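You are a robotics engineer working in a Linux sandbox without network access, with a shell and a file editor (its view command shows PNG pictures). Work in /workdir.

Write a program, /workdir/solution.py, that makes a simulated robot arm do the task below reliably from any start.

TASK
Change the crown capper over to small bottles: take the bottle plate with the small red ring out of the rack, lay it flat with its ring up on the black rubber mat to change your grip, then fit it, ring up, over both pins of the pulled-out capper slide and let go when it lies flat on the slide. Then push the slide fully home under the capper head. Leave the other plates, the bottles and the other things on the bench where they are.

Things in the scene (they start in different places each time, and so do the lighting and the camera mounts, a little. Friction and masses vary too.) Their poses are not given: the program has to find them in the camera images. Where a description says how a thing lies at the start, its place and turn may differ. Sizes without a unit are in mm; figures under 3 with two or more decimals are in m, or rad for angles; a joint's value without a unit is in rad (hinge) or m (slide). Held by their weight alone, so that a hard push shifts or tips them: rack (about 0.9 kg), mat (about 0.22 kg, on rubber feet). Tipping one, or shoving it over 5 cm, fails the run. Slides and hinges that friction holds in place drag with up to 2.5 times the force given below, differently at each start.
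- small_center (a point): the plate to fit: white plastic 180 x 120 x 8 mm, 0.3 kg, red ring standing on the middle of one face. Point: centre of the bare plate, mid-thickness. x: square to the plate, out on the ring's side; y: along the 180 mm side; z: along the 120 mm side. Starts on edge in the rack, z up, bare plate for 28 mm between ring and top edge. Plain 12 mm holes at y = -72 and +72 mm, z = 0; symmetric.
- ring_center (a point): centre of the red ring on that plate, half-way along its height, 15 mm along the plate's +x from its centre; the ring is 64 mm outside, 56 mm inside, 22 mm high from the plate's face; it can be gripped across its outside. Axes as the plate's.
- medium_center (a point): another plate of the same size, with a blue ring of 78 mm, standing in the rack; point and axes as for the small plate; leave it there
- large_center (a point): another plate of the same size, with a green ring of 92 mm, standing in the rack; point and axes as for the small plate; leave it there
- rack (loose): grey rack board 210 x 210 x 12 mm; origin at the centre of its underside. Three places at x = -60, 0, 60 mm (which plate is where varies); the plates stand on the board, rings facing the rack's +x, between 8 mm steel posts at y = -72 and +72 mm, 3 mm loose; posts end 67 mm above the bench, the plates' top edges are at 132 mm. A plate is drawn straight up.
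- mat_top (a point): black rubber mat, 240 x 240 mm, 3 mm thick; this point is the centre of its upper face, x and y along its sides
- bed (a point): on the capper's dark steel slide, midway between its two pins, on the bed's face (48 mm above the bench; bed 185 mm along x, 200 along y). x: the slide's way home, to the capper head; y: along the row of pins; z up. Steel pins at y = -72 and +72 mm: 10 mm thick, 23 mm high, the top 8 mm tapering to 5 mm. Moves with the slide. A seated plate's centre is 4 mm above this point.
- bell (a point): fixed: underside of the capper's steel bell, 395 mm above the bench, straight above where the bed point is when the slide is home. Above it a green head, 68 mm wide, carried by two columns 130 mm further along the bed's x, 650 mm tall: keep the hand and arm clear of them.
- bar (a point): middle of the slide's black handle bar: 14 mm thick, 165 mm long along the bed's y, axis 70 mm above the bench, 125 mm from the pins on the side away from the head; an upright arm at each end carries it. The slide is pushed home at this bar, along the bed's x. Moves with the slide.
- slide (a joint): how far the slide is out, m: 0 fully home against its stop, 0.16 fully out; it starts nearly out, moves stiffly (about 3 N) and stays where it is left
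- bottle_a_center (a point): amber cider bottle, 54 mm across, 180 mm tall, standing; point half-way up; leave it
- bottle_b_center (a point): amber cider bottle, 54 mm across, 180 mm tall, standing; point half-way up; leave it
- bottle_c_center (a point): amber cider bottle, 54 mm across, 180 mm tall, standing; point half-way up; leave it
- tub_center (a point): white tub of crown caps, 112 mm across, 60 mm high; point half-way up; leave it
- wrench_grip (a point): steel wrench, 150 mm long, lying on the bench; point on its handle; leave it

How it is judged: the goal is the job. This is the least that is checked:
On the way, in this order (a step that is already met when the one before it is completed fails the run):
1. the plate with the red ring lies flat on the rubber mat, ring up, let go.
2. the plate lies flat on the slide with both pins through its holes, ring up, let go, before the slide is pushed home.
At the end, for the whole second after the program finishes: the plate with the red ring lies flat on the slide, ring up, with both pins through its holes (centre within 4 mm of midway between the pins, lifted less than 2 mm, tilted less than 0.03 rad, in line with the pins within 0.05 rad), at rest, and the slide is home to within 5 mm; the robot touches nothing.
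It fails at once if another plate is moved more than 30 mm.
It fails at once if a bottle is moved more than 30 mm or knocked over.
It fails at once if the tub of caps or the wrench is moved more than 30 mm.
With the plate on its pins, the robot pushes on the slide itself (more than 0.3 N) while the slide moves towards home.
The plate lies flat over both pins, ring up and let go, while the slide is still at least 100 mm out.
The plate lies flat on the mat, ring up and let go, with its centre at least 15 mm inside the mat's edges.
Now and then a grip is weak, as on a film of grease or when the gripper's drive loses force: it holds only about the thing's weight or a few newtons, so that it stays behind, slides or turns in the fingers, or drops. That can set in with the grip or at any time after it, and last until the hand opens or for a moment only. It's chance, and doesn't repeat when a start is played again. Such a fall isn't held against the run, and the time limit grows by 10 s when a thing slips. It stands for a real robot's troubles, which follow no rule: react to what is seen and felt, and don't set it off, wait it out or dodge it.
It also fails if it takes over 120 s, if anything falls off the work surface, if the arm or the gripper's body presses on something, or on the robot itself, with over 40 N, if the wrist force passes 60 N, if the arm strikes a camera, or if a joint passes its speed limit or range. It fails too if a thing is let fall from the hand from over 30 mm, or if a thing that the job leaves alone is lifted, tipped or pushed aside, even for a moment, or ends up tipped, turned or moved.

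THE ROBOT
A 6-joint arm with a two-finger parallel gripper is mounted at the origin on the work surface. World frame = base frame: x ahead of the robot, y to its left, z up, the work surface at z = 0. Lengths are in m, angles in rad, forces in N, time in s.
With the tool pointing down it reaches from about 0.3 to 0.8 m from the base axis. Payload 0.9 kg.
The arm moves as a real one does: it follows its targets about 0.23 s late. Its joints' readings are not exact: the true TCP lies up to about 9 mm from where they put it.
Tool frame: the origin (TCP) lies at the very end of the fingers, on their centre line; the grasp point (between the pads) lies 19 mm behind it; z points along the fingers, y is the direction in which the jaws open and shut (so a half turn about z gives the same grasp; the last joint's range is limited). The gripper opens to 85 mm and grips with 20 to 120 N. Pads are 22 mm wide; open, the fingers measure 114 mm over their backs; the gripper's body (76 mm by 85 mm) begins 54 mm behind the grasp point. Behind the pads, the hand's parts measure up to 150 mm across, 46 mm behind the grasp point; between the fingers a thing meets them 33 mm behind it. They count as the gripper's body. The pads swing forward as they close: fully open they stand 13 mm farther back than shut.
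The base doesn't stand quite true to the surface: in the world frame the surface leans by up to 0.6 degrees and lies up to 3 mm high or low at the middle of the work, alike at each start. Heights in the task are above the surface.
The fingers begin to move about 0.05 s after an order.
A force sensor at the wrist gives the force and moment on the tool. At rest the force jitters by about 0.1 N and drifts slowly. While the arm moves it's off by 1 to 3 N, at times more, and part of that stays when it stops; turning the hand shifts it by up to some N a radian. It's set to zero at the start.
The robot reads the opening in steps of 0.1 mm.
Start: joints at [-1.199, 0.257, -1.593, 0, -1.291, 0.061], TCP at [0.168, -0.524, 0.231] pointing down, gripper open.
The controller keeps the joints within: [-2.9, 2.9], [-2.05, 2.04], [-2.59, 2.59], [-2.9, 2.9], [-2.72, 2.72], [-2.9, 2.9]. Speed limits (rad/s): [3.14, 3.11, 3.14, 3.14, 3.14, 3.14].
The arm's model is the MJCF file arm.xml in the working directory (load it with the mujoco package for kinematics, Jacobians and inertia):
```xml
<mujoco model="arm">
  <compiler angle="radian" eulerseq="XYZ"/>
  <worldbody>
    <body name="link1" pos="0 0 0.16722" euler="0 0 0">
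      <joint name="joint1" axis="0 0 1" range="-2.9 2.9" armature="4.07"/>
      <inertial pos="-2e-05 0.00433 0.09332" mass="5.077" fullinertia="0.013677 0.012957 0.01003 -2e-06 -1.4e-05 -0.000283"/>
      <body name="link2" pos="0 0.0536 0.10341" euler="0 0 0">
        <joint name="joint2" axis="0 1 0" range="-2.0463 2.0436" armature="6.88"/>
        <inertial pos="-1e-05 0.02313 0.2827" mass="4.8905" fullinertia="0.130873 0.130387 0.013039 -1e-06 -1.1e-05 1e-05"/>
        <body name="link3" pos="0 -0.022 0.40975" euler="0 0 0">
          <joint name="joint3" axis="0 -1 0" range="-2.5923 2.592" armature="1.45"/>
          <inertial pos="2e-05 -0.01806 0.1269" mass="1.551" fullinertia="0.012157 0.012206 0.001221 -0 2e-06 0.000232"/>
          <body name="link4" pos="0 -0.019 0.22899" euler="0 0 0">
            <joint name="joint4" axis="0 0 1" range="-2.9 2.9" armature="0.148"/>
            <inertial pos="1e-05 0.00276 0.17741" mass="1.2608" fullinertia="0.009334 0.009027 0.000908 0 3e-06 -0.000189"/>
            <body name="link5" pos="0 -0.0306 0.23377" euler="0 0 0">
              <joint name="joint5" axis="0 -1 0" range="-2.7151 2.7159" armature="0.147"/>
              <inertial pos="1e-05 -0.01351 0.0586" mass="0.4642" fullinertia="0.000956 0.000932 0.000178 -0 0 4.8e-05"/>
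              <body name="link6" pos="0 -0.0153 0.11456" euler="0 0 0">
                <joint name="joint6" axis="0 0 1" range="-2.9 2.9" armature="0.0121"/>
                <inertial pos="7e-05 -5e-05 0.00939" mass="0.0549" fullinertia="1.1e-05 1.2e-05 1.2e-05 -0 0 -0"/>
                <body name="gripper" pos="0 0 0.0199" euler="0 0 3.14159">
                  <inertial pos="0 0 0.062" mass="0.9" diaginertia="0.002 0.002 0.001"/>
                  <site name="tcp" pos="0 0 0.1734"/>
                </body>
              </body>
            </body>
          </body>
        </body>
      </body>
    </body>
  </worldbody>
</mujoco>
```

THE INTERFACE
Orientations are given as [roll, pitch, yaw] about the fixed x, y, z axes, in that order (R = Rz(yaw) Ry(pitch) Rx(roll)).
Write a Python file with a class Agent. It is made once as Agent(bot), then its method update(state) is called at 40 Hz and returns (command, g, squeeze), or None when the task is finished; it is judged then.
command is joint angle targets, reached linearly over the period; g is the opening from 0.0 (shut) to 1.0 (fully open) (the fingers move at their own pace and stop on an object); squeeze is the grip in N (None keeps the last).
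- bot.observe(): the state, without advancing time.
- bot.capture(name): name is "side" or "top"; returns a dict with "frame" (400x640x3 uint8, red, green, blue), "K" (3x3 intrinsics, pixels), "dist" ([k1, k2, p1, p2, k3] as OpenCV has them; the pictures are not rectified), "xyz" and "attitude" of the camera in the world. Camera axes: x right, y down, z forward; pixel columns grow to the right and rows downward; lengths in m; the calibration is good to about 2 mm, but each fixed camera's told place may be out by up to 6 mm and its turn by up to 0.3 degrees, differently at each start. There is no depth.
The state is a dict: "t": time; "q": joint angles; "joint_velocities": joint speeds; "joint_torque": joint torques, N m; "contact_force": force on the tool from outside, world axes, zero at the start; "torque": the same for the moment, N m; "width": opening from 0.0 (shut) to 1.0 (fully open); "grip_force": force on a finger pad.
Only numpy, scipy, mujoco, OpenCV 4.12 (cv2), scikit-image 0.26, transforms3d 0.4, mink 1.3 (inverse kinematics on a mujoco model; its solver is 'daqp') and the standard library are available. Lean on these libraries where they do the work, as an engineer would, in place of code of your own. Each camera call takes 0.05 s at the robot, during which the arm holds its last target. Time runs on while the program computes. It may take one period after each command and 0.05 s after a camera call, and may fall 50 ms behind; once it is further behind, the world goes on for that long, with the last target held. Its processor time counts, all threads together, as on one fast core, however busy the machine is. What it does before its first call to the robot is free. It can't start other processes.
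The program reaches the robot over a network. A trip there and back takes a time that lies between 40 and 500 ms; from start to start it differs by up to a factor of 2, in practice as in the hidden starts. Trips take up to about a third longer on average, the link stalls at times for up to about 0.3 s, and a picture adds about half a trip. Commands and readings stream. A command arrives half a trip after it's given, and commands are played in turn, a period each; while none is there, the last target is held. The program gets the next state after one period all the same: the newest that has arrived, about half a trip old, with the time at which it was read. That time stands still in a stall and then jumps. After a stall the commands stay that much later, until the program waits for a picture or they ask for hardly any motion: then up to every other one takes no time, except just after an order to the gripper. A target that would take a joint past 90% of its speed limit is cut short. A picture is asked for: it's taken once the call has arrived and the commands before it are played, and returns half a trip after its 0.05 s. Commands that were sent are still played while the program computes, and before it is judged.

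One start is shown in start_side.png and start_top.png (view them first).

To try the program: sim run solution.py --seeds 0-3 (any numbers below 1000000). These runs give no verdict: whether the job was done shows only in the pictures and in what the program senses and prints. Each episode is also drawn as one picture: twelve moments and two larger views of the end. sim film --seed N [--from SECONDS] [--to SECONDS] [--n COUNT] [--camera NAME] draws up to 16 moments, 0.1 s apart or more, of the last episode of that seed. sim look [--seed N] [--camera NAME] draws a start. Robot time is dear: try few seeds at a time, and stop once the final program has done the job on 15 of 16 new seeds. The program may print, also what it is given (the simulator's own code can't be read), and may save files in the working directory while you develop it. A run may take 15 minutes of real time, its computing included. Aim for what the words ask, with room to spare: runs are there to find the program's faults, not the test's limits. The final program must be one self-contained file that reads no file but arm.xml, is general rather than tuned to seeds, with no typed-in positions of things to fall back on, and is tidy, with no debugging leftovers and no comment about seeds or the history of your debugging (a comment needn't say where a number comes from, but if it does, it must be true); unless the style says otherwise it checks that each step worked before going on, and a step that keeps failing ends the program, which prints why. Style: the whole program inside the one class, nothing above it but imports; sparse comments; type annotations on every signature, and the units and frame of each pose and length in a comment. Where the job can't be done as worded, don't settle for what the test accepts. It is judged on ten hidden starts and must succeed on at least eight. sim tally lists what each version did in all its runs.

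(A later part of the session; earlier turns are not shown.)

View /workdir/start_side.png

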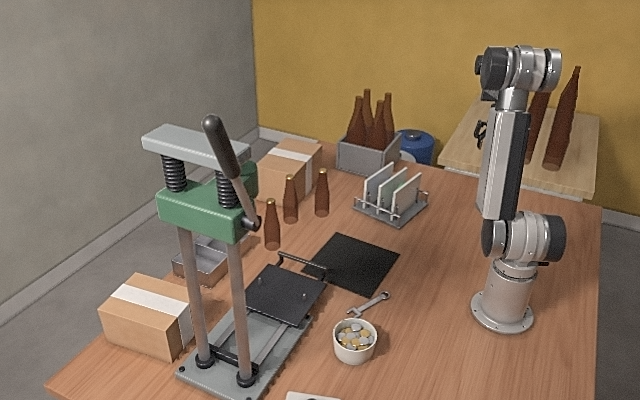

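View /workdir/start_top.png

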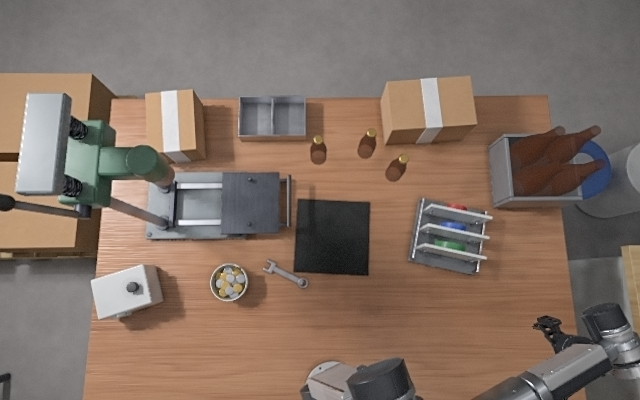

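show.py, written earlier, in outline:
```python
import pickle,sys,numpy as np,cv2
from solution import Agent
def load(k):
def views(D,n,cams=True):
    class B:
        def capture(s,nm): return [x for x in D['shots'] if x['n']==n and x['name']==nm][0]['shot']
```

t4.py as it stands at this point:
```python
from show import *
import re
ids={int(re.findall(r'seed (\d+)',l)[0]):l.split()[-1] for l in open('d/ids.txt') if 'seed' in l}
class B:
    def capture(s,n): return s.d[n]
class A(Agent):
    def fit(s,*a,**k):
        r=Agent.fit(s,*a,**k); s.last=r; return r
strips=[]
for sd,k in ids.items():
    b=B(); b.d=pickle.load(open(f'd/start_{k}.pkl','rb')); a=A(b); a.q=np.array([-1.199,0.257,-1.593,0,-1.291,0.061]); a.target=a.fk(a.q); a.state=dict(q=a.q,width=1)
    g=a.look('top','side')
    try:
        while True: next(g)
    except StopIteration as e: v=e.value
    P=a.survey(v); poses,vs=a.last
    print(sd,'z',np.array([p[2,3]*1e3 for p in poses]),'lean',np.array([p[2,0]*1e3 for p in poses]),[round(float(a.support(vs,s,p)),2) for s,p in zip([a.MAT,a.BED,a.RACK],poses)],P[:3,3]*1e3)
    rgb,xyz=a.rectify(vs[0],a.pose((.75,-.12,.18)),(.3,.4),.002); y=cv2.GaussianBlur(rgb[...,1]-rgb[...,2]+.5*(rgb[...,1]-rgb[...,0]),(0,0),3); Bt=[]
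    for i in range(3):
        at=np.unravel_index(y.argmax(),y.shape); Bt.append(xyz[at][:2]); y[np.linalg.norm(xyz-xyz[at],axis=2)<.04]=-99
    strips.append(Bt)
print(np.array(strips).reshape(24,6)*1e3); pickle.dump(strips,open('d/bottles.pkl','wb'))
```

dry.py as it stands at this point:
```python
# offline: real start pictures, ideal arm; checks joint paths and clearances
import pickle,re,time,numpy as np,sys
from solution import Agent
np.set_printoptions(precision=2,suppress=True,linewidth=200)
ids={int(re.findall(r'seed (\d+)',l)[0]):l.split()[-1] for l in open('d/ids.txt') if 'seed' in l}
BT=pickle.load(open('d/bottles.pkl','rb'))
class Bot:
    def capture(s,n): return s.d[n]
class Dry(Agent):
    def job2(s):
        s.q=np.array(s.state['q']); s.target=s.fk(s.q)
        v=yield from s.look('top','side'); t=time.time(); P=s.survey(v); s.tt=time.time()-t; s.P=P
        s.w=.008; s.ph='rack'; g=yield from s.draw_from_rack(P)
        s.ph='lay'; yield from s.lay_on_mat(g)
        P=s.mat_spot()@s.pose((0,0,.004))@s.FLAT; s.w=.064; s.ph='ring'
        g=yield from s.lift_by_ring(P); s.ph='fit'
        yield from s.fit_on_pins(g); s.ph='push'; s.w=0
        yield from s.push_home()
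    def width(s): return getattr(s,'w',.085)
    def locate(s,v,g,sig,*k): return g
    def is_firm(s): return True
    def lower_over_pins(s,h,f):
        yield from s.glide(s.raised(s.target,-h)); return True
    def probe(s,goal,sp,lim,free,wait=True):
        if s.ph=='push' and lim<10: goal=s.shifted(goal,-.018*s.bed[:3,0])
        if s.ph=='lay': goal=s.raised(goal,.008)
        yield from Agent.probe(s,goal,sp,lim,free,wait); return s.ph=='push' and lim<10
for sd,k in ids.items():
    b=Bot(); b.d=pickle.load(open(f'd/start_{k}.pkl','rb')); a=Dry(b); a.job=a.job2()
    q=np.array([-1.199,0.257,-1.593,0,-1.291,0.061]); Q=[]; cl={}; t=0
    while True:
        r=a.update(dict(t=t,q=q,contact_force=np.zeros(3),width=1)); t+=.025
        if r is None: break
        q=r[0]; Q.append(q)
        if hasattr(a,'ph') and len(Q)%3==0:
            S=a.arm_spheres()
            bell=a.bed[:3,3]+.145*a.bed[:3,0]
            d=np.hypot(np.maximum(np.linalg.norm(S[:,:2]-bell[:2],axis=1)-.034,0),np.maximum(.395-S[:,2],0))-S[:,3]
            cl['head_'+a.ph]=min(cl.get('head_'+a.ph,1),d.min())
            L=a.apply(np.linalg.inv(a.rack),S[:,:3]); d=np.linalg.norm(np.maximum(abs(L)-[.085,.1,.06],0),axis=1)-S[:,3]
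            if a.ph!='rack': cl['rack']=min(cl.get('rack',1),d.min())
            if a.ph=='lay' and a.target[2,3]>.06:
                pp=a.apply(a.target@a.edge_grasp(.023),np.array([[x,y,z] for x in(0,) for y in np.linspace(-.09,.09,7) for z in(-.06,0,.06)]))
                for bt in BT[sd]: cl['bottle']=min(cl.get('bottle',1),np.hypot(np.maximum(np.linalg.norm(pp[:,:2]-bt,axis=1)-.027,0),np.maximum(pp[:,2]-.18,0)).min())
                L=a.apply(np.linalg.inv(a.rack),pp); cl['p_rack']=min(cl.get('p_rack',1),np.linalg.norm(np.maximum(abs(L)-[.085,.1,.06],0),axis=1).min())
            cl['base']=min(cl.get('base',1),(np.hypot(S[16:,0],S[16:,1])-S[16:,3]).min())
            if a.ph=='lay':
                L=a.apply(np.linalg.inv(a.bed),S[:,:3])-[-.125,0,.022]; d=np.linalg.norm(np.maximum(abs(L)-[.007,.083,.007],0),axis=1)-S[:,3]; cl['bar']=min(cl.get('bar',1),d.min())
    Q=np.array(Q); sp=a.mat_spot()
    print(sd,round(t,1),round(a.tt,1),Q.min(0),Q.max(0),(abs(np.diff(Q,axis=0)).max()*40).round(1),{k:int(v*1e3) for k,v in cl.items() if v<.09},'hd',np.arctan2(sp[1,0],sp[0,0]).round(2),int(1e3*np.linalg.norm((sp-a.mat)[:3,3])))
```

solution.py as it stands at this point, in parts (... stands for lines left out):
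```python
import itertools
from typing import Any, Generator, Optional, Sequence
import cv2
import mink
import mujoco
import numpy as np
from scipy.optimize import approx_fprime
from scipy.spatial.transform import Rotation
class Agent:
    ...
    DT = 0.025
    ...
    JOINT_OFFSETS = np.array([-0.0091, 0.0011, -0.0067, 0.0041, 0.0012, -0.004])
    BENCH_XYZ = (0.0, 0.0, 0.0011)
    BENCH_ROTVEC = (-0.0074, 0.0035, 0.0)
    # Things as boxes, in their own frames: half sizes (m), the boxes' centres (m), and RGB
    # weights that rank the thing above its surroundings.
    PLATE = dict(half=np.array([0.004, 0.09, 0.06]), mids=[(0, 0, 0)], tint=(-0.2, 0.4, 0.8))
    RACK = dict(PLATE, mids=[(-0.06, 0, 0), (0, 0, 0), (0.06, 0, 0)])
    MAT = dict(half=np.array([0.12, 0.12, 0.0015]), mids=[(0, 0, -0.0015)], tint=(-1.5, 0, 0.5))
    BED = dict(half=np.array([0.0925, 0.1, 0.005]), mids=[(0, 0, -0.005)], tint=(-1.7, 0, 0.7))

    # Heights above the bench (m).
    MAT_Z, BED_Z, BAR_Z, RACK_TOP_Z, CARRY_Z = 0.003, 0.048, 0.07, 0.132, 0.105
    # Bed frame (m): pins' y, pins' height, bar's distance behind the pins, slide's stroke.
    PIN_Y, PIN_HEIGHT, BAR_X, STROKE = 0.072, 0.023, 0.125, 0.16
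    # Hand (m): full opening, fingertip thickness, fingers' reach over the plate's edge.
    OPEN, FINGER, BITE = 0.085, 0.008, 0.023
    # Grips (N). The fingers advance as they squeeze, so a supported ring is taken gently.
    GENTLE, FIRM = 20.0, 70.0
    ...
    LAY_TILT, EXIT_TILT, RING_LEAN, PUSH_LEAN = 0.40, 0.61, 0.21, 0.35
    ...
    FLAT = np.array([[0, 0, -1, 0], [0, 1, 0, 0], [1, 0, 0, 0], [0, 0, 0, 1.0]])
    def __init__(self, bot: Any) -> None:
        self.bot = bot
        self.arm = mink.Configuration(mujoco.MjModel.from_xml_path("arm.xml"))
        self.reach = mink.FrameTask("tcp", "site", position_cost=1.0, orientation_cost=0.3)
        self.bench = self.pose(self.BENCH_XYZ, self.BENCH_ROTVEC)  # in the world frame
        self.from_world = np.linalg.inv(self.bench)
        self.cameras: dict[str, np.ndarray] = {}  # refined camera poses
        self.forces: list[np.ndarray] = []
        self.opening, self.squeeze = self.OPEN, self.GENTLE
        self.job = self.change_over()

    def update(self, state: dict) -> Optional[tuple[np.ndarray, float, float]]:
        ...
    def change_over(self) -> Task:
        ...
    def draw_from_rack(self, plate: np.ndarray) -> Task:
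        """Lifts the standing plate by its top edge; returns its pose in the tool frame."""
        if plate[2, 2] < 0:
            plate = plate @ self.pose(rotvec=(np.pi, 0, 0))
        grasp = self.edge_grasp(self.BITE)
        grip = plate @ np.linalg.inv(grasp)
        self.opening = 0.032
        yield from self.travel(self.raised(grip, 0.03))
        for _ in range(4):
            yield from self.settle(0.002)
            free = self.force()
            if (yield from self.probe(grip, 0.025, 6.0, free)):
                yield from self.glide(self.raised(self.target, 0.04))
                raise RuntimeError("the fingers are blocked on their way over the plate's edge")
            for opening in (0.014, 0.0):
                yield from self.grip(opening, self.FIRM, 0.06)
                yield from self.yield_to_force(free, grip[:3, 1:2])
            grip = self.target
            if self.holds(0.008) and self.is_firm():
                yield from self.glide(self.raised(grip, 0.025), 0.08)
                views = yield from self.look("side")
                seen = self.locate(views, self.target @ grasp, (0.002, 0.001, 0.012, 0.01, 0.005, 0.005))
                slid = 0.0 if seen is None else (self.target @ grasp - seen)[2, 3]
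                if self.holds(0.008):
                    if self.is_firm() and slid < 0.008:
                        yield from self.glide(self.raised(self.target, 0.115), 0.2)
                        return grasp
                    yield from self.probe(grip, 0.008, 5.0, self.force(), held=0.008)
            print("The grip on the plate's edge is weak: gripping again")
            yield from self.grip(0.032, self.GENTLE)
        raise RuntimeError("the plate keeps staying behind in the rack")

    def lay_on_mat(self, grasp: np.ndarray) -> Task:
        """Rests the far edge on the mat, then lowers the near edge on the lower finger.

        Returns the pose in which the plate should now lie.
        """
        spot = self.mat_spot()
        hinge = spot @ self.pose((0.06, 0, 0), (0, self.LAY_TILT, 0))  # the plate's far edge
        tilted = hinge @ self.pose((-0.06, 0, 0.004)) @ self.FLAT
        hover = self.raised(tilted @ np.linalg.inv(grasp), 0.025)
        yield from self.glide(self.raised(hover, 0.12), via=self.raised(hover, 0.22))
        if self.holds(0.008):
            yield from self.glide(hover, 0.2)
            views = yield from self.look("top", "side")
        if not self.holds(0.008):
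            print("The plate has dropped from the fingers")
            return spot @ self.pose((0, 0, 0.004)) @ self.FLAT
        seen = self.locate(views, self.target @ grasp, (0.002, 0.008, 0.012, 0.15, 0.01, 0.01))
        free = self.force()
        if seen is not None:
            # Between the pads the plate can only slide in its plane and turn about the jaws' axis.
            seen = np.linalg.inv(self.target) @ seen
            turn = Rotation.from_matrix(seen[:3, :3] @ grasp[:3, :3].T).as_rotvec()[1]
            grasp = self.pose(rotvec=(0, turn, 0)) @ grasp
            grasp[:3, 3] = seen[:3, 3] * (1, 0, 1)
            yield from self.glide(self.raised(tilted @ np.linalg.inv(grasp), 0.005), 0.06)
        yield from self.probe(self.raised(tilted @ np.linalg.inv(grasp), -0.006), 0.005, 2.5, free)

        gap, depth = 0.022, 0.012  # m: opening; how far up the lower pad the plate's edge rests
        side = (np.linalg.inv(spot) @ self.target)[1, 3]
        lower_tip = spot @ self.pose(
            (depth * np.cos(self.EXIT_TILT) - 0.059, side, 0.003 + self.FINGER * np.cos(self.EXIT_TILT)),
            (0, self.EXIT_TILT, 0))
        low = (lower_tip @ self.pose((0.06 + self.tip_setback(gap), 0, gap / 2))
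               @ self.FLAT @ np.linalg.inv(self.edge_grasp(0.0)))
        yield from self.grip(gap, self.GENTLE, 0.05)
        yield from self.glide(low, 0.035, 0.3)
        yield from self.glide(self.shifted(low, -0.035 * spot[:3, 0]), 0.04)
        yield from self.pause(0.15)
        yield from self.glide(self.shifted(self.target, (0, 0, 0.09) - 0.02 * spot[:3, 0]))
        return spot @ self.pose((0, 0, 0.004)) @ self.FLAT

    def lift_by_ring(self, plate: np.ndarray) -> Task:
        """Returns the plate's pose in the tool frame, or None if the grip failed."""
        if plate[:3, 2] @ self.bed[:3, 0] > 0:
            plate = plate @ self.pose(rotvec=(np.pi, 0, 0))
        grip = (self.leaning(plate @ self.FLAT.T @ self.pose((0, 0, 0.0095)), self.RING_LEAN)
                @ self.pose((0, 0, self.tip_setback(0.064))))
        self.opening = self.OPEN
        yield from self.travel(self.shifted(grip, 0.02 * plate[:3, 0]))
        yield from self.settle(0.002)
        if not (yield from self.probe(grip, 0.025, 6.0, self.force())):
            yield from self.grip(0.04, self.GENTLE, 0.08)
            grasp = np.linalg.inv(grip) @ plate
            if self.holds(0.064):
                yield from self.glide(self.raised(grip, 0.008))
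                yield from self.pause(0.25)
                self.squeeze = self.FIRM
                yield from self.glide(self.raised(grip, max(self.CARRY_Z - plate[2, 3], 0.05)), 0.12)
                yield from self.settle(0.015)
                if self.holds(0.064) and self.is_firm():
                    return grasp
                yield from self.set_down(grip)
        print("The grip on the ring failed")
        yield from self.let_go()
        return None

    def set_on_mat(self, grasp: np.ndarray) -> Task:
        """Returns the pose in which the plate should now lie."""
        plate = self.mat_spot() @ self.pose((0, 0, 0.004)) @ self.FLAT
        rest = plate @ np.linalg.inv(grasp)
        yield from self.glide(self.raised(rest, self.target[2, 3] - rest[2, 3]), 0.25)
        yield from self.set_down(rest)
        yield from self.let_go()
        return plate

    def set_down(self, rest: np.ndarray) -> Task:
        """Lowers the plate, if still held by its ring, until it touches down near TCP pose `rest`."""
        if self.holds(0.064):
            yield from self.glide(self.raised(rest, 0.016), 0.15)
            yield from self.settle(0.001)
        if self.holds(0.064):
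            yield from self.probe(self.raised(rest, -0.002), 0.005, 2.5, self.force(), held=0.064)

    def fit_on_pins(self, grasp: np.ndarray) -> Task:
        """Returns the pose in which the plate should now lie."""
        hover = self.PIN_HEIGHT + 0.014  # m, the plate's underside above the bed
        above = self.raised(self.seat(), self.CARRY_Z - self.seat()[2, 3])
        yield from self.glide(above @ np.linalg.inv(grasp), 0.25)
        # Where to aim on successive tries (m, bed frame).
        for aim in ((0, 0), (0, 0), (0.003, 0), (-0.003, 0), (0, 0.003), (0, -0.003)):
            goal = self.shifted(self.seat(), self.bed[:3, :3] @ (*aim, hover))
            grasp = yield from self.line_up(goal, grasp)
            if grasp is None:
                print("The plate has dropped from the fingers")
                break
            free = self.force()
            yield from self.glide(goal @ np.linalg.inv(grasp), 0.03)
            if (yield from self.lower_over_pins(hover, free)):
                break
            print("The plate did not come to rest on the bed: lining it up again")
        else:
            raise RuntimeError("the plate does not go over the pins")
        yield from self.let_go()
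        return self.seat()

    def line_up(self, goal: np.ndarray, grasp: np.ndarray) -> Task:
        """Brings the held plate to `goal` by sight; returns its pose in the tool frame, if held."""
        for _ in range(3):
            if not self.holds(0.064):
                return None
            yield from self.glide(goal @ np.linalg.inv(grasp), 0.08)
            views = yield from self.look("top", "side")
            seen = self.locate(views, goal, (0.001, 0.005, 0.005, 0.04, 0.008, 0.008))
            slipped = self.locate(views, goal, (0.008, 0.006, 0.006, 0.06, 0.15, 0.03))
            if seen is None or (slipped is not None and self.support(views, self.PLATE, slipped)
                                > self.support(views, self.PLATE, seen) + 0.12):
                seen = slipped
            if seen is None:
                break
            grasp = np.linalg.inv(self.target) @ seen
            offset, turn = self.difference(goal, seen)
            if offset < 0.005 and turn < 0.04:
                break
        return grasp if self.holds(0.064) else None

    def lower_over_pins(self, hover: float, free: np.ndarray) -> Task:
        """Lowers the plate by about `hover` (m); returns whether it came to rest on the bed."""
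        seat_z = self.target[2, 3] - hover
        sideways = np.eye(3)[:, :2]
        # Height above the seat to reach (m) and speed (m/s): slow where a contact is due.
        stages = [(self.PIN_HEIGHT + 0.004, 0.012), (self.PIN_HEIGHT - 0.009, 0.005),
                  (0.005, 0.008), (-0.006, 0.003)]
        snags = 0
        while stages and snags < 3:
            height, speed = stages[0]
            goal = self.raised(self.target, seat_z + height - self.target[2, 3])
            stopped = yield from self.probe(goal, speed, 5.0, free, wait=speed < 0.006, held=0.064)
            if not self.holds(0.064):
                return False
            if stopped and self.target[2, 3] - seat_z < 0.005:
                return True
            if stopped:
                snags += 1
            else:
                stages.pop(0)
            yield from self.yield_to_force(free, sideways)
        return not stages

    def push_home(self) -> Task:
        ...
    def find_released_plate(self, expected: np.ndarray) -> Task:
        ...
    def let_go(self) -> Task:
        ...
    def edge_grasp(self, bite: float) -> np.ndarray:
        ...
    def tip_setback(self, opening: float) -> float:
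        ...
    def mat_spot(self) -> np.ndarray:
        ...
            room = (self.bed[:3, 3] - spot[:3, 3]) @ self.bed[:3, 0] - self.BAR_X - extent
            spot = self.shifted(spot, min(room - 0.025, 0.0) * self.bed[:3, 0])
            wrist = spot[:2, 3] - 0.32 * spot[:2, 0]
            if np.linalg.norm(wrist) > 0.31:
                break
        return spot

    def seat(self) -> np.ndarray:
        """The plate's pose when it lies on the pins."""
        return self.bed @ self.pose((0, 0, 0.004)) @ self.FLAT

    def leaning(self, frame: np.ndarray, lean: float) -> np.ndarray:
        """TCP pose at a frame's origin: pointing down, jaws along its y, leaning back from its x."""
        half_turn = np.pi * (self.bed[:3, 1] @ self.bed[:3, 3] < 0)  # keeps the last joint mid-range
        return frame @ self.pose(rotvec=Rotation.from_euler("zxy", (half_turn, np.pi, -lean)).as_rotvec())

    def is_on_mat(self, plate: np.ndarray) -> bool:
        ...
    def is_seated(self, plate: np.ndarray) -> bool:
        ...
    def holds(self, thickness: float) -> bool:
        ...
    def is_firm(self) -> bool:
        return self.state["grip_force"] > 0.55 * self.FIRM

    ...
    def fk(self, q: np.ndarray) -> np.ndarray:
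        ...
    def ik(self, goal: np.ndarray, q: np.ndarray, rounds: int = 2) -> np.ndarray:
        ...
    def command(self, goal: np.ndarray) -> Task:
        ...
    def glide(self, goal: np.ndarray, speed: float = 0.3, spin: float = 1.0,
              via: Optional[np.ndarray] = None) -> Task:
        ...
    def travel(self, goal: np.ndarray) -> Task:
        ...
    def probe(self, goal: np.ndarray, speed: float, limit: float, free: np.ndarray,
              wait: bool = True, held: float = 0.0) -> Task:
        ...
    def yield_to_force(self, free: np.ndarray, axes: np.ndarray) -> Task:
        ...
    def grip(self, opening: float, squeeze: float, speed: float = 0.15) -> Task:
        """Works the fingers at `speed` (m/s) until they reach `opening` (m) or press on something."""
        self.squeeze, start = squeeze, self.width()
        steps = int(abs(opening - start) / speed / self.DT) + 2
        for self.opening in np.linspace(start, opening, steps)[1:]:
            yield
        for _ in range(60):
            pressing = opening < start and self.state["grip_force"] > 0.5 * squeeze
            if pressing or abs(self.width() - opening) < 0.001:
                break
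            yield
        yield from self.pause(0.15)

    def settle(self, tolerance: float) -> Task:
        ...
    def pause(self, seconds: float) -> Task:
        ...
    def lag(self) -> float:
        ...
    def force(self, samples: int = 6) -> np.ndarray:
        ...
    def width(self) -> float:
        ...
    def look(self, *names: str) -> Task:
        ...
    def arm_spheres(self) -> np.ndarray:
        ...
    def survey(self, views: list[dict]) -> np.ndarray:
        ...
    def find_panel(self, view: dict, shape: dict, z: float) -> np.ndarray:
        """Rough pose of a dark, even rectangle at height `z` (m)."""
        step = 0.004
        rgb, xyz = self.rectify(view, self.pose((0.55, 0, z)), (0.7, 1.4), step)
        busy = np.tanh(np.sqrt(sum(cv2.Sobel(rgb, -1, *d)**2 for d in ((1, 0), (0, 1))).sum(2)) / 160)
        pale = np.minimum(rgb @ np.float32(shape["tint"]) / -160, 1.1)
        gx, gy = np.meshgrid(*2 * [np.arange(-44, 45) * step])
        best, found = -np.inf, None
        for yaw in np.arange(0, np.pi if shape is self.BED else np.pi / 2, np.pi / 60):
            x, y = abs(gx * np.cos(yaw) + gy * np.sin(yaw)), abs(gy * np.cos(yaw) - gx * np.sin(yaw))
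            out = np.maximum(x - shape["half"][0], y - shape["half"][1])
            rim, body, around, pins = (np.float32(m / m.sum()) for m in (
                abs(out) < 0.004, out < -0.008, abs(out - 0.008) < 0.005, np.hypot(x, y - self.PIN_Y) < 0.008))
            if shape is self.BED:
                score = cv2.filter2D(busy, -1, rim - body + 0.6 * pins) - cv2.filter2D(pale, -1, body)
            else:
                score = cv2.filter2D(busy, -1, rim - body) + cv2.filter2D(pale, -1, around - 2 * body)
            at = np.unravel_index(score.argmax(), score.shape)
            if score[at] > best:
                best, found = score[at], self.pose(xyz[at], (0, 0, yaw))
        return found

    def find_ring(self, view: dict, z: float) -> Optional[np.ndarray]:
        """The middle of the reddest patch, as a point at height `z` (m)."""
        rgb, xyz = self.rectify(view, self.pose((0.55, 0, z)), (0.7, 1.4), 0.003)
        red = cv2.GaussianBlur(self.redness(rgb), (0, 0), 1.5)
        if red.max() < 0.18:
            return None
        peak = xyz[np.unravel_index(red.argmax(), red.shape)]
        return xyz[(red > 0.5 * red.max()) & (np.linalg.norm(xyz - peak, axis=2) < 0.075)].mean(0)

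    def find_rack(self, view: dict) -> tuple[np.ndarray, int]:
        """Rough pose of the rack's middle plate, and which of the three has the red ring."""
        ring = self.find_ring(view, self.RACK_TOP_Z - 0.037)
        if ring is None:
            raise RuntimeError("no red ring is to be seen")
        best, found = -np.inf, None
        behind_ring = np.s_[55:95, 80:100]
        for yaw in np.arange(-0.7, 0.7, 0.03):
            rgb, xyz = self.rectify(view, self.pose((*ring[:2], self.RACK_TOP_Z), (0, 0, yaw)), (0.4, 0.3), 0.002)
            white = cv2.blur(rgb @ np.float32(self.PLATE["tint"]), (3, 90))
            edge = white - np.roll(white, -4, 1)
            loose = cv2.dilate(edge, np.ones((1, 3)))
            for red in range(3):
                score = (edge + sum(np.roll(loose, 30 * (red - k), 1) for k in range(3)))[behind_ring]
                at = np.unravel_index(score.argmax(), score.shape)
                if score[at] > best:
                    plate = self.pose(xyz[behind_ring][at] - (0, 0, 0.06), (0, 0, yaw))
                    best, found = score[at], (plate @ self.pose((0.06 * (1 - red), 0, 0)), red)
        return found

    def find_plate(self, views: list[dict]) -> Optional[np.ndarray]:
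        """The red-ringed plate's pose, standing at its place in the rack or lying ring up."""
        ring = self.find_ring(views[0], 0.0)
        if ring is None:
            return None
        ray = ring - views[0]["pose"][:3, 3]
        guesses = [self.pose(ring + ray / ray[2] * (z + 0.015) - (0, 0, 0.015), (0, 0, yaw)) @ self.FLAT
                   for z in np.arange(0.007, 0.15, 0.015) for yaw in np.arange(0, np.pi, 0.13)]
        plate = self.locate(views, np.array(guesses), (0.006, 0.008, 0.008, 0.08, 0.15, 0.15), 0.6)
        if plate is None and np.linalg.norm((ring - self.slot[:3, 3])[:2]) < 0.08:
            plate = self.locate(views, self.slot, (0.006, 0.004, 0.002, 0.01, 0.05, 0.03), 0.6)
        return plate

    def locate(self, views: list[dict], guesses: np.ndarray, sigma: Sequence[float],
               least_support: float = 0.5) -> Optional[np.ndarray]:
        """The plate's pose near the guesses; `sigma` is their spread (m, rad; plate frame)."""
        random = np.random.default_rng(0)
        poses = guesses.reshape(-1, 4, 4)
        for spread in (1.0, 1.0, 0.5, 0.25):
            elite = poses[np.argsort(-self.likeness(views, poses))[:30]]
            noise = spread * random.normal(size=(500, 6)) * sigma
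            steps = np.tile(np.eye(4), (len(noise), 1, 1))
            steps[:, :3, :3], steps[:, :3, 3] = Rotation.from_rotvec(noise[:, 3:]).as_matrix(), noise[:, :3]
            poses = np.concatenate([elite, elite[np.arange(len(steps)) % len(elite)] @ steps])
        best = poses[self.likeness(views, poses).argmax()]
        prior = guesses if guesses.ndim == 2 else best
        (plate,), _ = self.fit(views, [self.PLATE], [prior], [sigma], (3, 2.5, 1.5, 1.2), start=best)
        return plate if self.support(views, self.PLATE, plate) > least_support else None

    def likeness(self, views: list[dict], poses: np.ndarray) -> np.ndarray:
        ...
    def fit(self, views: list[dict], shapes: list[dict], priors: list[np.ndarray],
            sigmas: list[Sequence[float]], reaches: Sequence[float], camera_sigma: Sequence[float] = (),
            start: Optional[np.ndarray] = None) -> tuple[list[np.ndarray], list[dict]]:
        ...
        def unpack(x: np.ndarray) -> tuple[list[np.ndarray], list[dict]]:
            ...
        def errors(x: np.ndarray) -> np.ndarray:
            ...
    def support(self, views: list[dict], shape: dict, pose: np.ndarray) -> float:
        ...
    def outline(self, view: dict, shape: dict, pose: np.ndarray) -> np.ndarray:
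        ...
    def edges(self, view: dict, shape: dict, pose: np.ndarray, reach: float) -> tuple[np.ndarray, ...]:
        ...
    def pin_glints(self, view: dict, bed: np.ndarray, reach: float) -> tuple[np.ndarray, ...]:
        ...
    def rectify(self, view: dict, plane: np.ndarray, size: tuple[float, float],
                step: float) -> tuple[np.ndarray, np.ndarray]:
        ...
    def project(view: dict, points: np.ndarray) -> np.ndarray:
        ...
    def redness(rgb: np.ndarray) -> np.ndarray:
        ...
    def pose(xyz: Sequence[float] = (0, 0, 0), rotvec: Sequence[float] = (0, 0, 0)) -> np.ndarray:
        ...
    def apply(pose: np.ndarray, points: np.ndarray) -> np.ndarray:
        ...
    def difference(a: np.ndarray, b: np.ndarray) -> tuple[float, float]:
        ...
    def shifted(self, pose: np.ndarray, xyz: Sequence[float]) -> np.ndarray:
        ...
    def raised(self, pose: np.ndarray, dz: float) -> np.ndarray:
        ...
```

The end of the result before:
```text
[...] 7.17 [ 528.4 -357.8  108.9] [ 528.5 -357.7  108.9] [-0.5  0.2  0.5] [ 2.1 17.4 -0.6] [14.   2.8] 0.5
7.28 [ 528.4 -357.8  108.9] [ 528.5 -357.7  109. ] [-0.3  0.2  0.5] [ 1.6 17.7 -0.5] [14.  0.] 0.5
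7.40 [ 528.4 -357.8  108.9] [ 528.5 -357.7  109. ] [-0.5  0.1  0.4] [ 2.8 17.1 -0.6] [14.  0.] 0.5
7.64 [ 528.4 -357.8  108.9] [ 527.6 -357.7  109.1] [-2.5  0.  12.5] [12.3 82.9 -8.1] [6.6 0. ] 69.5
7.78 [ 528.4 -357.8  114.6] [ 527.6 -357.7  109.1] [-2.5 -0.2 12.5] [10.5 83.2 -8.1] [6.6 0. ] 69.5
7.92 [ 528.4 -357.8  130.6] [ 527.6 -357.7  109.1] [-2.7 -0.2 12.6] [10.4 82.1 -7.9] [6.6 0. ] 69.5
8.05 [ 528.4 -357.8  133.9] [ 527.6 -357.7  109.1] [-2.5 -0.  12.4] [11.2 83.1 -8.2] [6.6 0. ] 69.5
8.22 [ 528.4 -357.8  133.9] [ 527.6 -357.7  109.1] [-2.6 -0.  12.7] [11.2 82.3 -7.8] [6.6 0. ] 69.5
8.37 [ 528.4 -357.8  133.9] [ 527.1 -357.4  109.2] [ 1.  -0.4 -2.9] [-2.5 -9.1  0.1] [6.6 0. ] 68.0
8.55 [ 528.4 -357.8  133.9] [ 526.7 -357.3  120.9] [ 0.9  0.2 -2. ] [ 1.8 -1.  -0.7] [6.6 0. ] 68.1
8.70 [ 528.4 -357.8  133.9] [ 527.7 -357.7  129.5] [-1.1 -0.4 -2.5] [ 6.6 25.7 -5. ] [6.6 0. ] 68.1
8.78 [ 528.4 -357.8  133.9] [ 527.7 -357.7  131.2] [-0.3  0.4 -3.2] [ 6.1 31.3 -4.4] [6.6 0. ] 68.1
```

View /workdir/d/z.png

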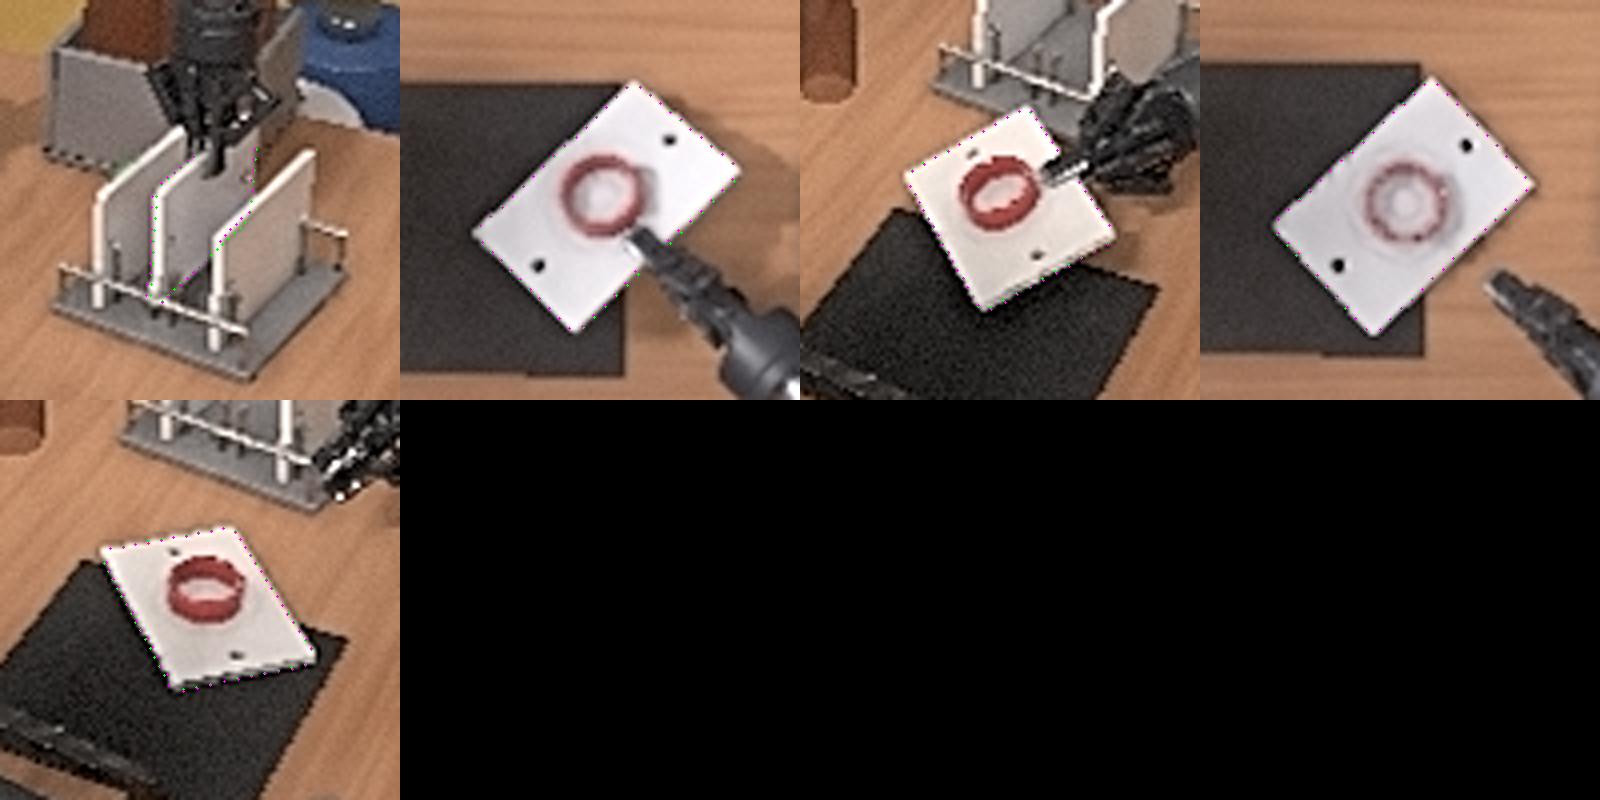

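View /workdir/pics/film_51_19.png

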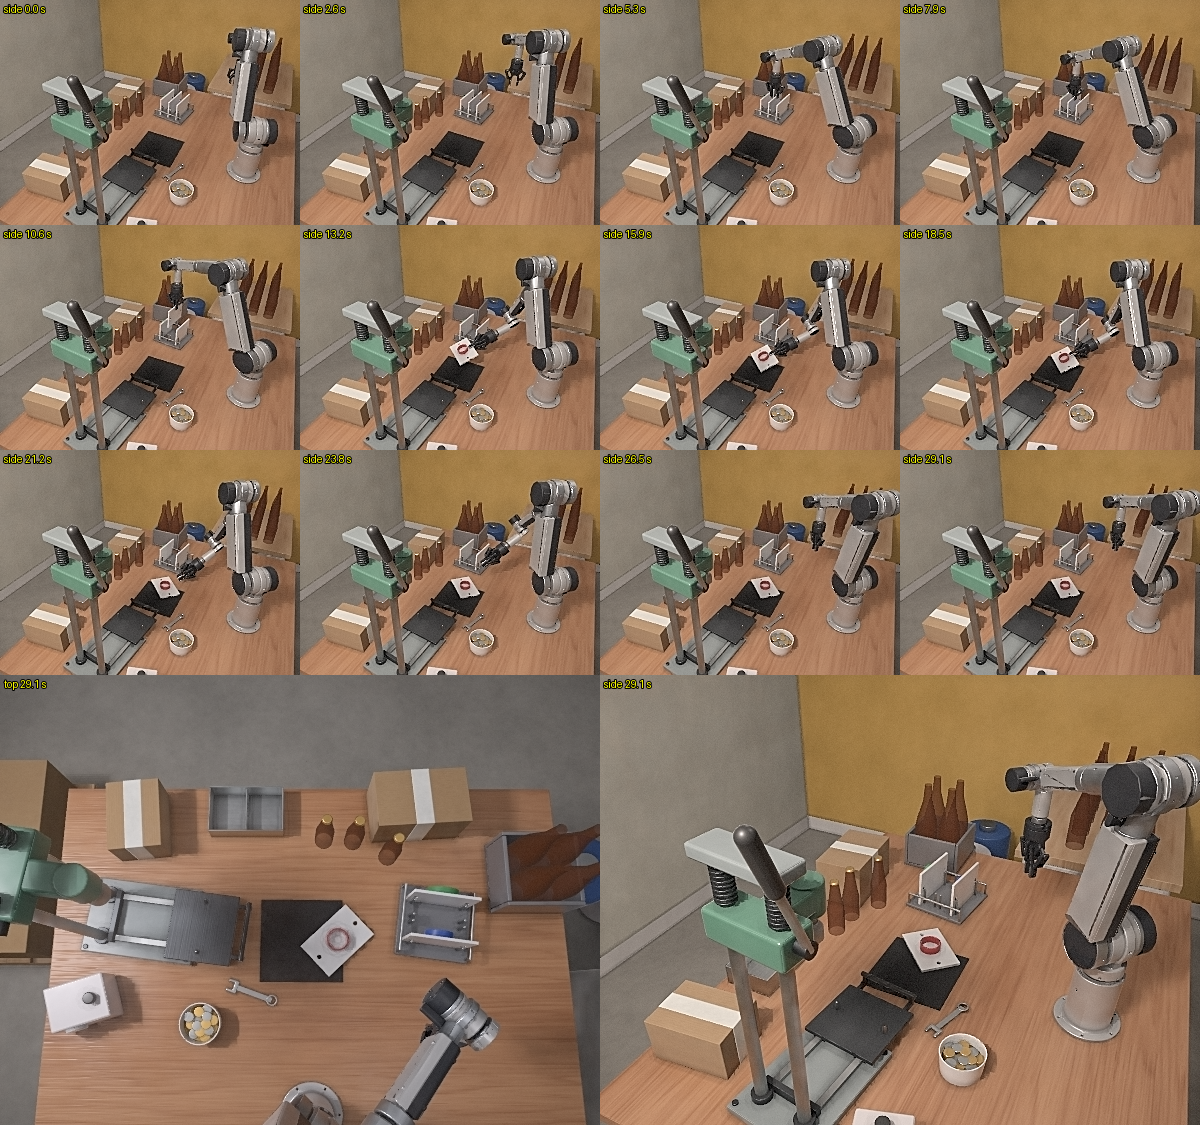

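```bash
cd /workdir; python - <<'E'
s=open('solution.py').read()
def between(a,b,new):
    global s
    i=s.index(a); j=s.index(b,i); s=s[:i]+new+s[j:]
def rep(a,b):
    global s
    assert s.count(a)==1,(a,s.count(a)); s=s.replace(a,b)
rep("        self.job = self.change_over()","        self.peak_grip, self.grip_sagged = 0.0, False  # since the fingers were last worked\n        self.job = self.change_over()")
rep("        try:\n            next","""        self.peak_grip = max(self.peak_grip, state["grip_force"])
        self.grip_sagged |= state["grip_force"] < self.peak_grip - 0.45 * self.FIRM
        try:
            next""")
rep("""        return self.state["grip_force"] > 0.55 * self.FIRM""","""        return self.peak_grip > 0.6 * self.FIRM and not self.grip_sagged""")
rep("""        yield from self.pause(0.15)

    def settle""","""        self.peak_grip, self.grip_sagged = 0.0, False
        yield from self.pause(0.15)

    def settle""")
between("        for _ in range(4):\n            yield from self.settle(0.002)","            yield from self.settle(0.002)","        for attempt in range(4):\n")
between("                seen = self.locate(views, self.target @ grasp, (0.002, 0.001","                if self.holds(0.008):\n                    if self.is_firm()",'''                seen = self.locate_held(views, self.target @ grasp, (0.003, 0.001, 0.002, 0.005, 0.005, 0.005),
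                                        (0.003, 0.001, 0.012, 0.01, 0.005, 0.005))
                slid = seen is not None and attempt < 2 and (self.target @ grasp - seen)[2, 3] > 0.009
''')
rep("if self.is_firm() and slid < 0.008:","if self.is_firm() and not slid:")
between("        spot = self.mat_spot()\n        hinge","        free = self.force()\n        if seen is not None:",'''        spot = self.mat_spot()
        lying = self.lying_on(spot)
        hinge = spot @ self.pose((0.06, 0, 0), (0, self.LAY_TILT, 0))  # the plate's far edge
        tilted = self.lying_on(hinge @ self.pose((-0.06, 0, 0)))
        hover = self.raised(tilted @ np.linalg.inv(grasp), 0.025)
        yield from self.glide(self.raised(hover, 0.12), via=self.raised(hover, 0.22))
        if self.holds(0.008):
            yield from self.glide(hover, 0.2)
        views = yield from self.look("top", "side")
        if not self.holds(0.008):
            print("The plate has dropped from the fingers")
            return lying
        seen = self.locate(views, self.target @ grasp, (0.002, 0.008, 0.012, 0.15, 0.01, 0.01))
''')
rep("        return spot @ self.pose((0, 0, 0.004)) @ self.FLAT\n","        return lying\n")
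rep("plate = self.mat_spot() @ self.pose((0, 0, 0.004)) @ self.FLAT","plate = self.lying_on(self.mat_spot())")
between("    def seat(self)","    def leaning",'''    def lying_on(self, frame: np.ndarray) -> np.ndarray:
        """The plate's pose when it lies ring up on a frame's xy plane, long side along y."""
        return frame @ self.pose((0, 0, self.PLATE["half"][0])) @ self.FLAT

    def seat(self) -> np.ndarray:
        """The plate's pose when it lies on the pins."""
        return self.lying_on(self.bed)

''')
rep("self.glide(self.raised(rest, 0.016), 0.15)","self.glide(self.raised(rest, 0.021), 0.15)  # it may hang lower after a slip")
between("        hover = self.PIN_HEIGHT + 0.014","            grasp = yield from self.line_up",'''        hover = self.CARRY_Z - self.seat()[2, 3]  # m, the plate's underside above the bed
        # Where to aim on successive tries (m, bed frame).
        for aim in ((0, 0), (0, 0), (0.003, 0), (-0.003, 0), (0, 0.003), (0, -0.003)):
            goal = self.shifted(self.seat(), self.bed[:3, :3] @ (*aim, hover))
''')
rep("yield from self.glide(goal @ np.linalg.inv(grasp), 0.08)","yield from self.glide(goal @ np.linalg.inv(grasp), 0.25)")
between("            seen = self.locate(views, goal, (0.001, 0.005","            if seen is None:\n                break",'''            seen = self.locate_held(views, goal, (0.0015, 0.005, 0.005, 0.04, 0.008, 0.008),
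                                    (0.01, 0.006, 0.006, 0.06, 0.15, 0.03))
''')
rep("(self.PIN_HEIGHT + 0.004, 0.012)","(self.PIN_HEIGHT + 0.004, 0.016)")
between("    def find_ring","    def find_rack",'''    def find_red(self, view: dict, z: float) -> tuple[np.ndarray, float]:
        """The middle of the reddest patch, as a point (m) at height `z` (m), and its redness."""
        rgb, xyz = self.rectify(view, self.pose((self.FIELD_X, 0, z)), self.FIELD_SIZE, 0.003)
        red = cv2.GaussianBlur(np.maximum(self.redness(rgb), 0), (0, 0), 2)
        peak = xyz[np.unravel_index(red.argmax(), red.shape)]
        patch = (red >= 0.5 * red.max()) & (np.linalg.norm(xyz - peak, axis=2) < 0.075)
        return xyz[patch].mean(0), red.max()

''')
rep('''        ring = self.find_ring(view, self.RACK_TOP_Z - 0.037)
        if ring is None:''','''        ring, redness = self.find_red(view, self.RACK_TOP_Z - 0.037)
        if redness < 0.16:''')
rep("self.pose((0.55, 0, z)), (0.7, 1.4), step)","self.pose((self.FIELD_X, 0, z)), self.FIELD_SIZE, step)")
rep("    # Heights above the bench","    # The part of the bench that is searched, about the arm's reach: middle's x and size (m).\n    FIELD_X, FIELD_SIZE = 0.55, (0.7, 1.4)\n    # Heights above the bench")
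between("        ring = self.find_ring(views[0], 0.0)","    def locate(self",'''        rings, guesses = [self.find_red(view, 0.0)[0] for view in views], []
        for view, ring in zip(views, rings):
            ray = ring - view["pose"][:3, 3]
            for z, yaw in itertools.product(np.arange(0.0, 0.14, 0.01), np.arange(0, np.pi, 0.13)):
                middle = ring + ray / ray[2] * (z + 0.02)
                guesses.append(self.lying_on(self.pose((*middle[:2], z), (0, 0, yaw))))
        plate = self.locate(views, np.array(guesses), (0.006, 0.008, 0.008, 0.08, 0.15, 0.15), 0.6)
        if plate is None and np.linalg.norm((rings[0] - self.slot[:3, 3])[:2]) < 0.08:
            plate = self.locate(views, self.slot, (0.006, 0.004, 0.002, 0.01, 0.05, 0.03), 0.6)
        return plate

    def locate_held(self, views: list[dict], guess: np.ndarray, sigma: Sequence[float],
                    slip_sigma: Sequence[float]) -> Optional[np.ndarray]:
        """Like locate, but believes in a slip in the fingers only if that fits clearly better."""
        steady, slipped = self.locate(views, guess, sigma), self.locate(views, guess, slip_sigma)
        if steady is None or slipped is None:
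            return slipped if steady is None else steady
        gain = self.support(views, self.PLATE, slipped) - self.support(views, self.PLATE, steady)
        return slipped if gain > 0.12 else steady

''')
rep("            if (yield from self.lower_over_pins(hover, free)):\n                break\n","            if (yield from self.lower_over_pins(hover, free)):\n                break\n")
open('solution.py','w').write(s)
E
cat > t7.py <<'E'
from show import *
import glob,time
# wide search on every logged look in which the plate lay free
for f in sorted(glob.glob('d/run_*.pkl')):
    k=f[6:-4]; D=load(k); o=[]
    ns=[(n,r) for n,g,r in D['fits'] if r is not None and r[2,3]<.012][:1]
    if k=='613': ns.append((D['shots'][-1]['n'],ns[0][1]))
    if k=='71595': ns+=[(n,r) for n,g,r in D['fits'] if g.ndim==3]
    for n,r in ns:
        a,vs=views(D,n); a.slot=a.rack; t=time.time(); P=a.find_plate(vs)
        o.append(None if P is None else ((P-r)[:3,3]*1e3,round(float(np.arccos(P[2,0])),3),bool(a.is_on_mat(P)),round(time.time()-t,1)))
    print(k,o)
E
python t7.py; python t4.py | head -24 | cut -c1-120; sed -i 's/def is_firm(s): return True/def is_firm(s): return True\n    def locate_held(s,v,g,*k): return g/; s/def probe(s,goal,sp,lim,free,wait=True)/def probe(s,goal,sp,lim,free,wait=True,held=0)/; s/width=1))/width=1,grip_force=70))/' dry.py; python dry.py | grep -v Done | cut -c1-200 | head -8
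```

```text
32263 [(array([-0. ,  0.2, -1.1]), 0.013, True, 0.2)]
33392 [(array([ 0.1, -0.1, -1.3]), 0.005, True, 0.1)]
34954 [(array([-0.1,  0.6, -0.3]), 0.006, True, 0.2)]
35867 [(array([0. , 0.4, 0.5]), 0.019, True, 0.2)]
39161 [(array([ 0. , -0.2,  0.4]), 0.017, True, 0.2)]
39317 [(array([-0.2,  0. ,  2. ]), 0.023, True, 0.1)]
60535 [(array([-0.1,  0.2,  1.1]), 0.019, True, 0.2)]
613 [(array([ 0.1, -0.4, -0.1]), 0.018, False, 0.2), (array([ 0. , -0.3, -0.4]), 0.008, False, 0.1)]
64105 [(array([ 1. , -0.9, -2.9]), 0.016, True, 0.2)]
68766 [(array([ 0.3, -0.1,  0.3]), 0.015, True, 0.1)]
71595 [(array([ 0.1, -0.2, -0.9]), 0.004, False, 0.1), (array([-0., -0., -0.]), 0.002, False, 0.2), (array([-0., -0., -0.]), 0.011, False, 0.2)]
74108 [(array([-0.2,  0.7,  1.5]), 0.013, True, 0.2)]
75619 [(array([ 0.6, -1.2, -1.8]), 0.004, True, 0.2)]
76371 [(array([ 0. , -0. , -1.3]), 0.015, True, 0.1)]
79423 []
8055 [(array([-0.1,  0.3,  0.6]), 0.013, True, 0.2)]
84288 [(array([-0.4,  0.9, -0.4]), 0.01, True, 0.2)]
9757 [(array([ 1. , -0.8, -0.8]), 0.006, True, 0.2)]
0 z [ 3.  47.9 72. ] lean [ 0.1 -0.   0.4] [1.0, 0.87, 0.87] [ 527.9 -336.8   72. ]
1 z [ 2.6 48.  72. ] lean [-0.3  0.2 -0.1] [0.93, 0.73, 0.87] [ 408.7 -319.9   72. ]
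2 z [ 3.3 47.9 72.1] lean [0.  0.  1.2] [0.96, 0.92, 0.84] [ 539.8 -357.9   72.1]
3 z [ 3.4 47.8 72. ] lean [-0.1  0.   0.8] [0.94, 0.84, 0.87] [ 542.9 -330.    72. ]
4 z [ 2.9 47.8 71.9] lean [-0.3  0.1 -0. ] [0.98, 0.86, 0.89] [ 506.1 -324.9   71.9]
5 z [ 2.8 48.  72. ] lean [-0.1  0.2 -0.4] [0.99, 0.89, 0.83] [ 548.3 -337.3   72. ]
6 z [ 3.3 47.9 72.1] lean [-0.  -0.2  1.1] [0.9, 0.92, 0.92] [ 492.5 -316.8   72.1]
7 z [ 3.1 47.9 72. ] lean [-0.1 -0.1  1.1] [1.0, 0.86, 0.88] [ 481.5 -398.1   71.9]
8 z [ 3.2 47.8 72.1] lean [-0.2  0.2  1. ] [0.98, 0.89, 0.84] [ 511.1 -359.2   72.1]
9 z [ 3.1 48.  71.9] lean [0.1 0.3 0.3] [0.98, 0.79, 0.82] [ 508.9 -331.1   71.9]
10 z [ 3.2 47.9 71.8] lean [0.1 0.  0.6] [0.97, 0.89, 0.87] [ 608.9 -321.    71.9]
11 z [ 3.1 48.  72. ] lean [ 0.1 -0.1 -0.1] [1.0, 0.87, 0.87] [ 475.6 -358.1   72. ]
12 z [ 2.9 47.8 72.3] lean [-0.1  0.1 -0.2] [0.93, 0.89, 0.88] [ 465.4 -308.1   72.3]
13 z [ 3.2 48.  72.1] lean [ 0.1  0.  -0.1] [0.79, 0.83, 0.85] [ 461.  -405.9   72.1]
14 z [ 3.3 48.  72. ] lean [-0.3  0.3 -0.1] [1.0, 0.89, 0.85] [ 609.3 -325.3   72. ]
15 z [ 3.3 47.9 72.1] lean [-0.   0.2 -0.6] [0.97, 0.85, 0.84] [ 441.3 -385.3   72.1]
16 z [ 2.9 47.8 72.4] lean [ 0.   0.2 -0.2] [0.99, 0.88, 0.84] [ 578.8 -331.5   72.4]
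17 z [ 3.2 47.8 71.9] lean [-0.1 -0.   0.6] [0.88, 0.85, 0.89] [ 482.2 -402.2   71.9]
18 z [ 2.8 47.8 71.8] lean [ 0.1 -0.   0.5] [0.93, 0.86, 0.83] [ 497.3 -385.7   71.8]
19 z [ 2.7 48.1 71.9] lean [-0.2  0.1  1.3] [0.97, 0.78, 0.83] [ 528.4 -357.8   71.9]
20 z [ 3.5 47.9 72. ] lean [ 0.  -0.   0.8] [1.0, 0.81, 0.82] [ 394.6 -397.    71.9]
21 z [ 3.4 48.1 71.9] lean [-0.   0.1  1. ] [0.99, 0.8, 0.83] [ 572.9 -319.9   71.9]
22 z [ 3.2 48.  72.1] lean [-0.1  0.1  0.3] [0.82, 0.77, 0.92] [ 494.7 -374.4   72.1]
23 z [ 3.1 48.  72. ] lean [-0.2 -0.   0.5] [0.98, 0.86, 0.85] [ 574.9 -331.3   72.1]
0 32.2 1.2 [-1.2  -0.18 -2.35 -0.01 -1.39 -1.21] [ 0.49  0.55 -1.32  1.58 -0.44  2.32] 1.9 {'p_rack': 20, 'head_fit': 64, 'head_push': 66} hd 0.68 0
1 32.3 1.2 [-1.2  -0.18 -2.34 -0.01 -1.32 -1.23] [ 0.49  0.63 -1.43  1.89 -0.3   2.55] 2.0 {'rack': 35, 'p_rack': 20, 'head_fit': 52, 'head_push': 56} hd 0.63 10
2 32.5 1.2 [-1.2  -0.15 -2.34 -0.01 -1.41 -1.22] [ 0.48  0.58 -1.25  1.74 -0.37  2.45] 2.0 {'bottle': 18, 'p_rack': 20, 'head_fit': 62, 'head_push': 66} hd 0.55 0
3 32.3 1.2 [-1.2  -0.18 -2.36 -0.01 -1.4  -1.21] [ 0.42  0.56 -1.29  1.57 -0.44  2.32] 1.9 {'rack': 60, 'p_rack': 21, 'head_fit': 52, 'head_push': 56} hd 0.59 0
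4 32.2 1.2 [-1.2  -0.14 -2.34 -0.01 -1.37 -1.22] [ 0.45  0.55 -1.4   1.74 -0.36  2.45] 2.0 {'rack': 67, 'p_rack': 20, 'head_fit': 61, 'head_push': 65} hd 0.52 0
5 32.5 1.2 [-1.2  -0.02 -2.24 -0.01 -1.4  -1.18] [ 0.43  0.59 -1.26  1.95 -0.29  2.59] 2.0 {'rack': 35, 'bottle': 32, 'p_rack': 21, 'head_fit': 57, 'head_push': 64} hd 0.46 0
6 31.9 1.2 [-1.2  -0.21 -2.36 -0.01 -1.35 -1.21] [ 0.44  0.54 -1.45  1.55 -0.45  2.31] 2.0 {'bottle': 64, 'p_rack': 20, 'head_fit': 55, 'head_push': 63} hd 0.72 28
7 32.5 1.2 [-1.2  -0.03 -2.26 -0.01 -1.38 -1.19] [ 0.5   0.58 -1.33  1.94 -0.29  2.58] 2.0 {'rack': 81, 'bottle': 77, 'p_rack': 20, 'head_fit': 60, 'head_push': 65} hd 0.4 0
```

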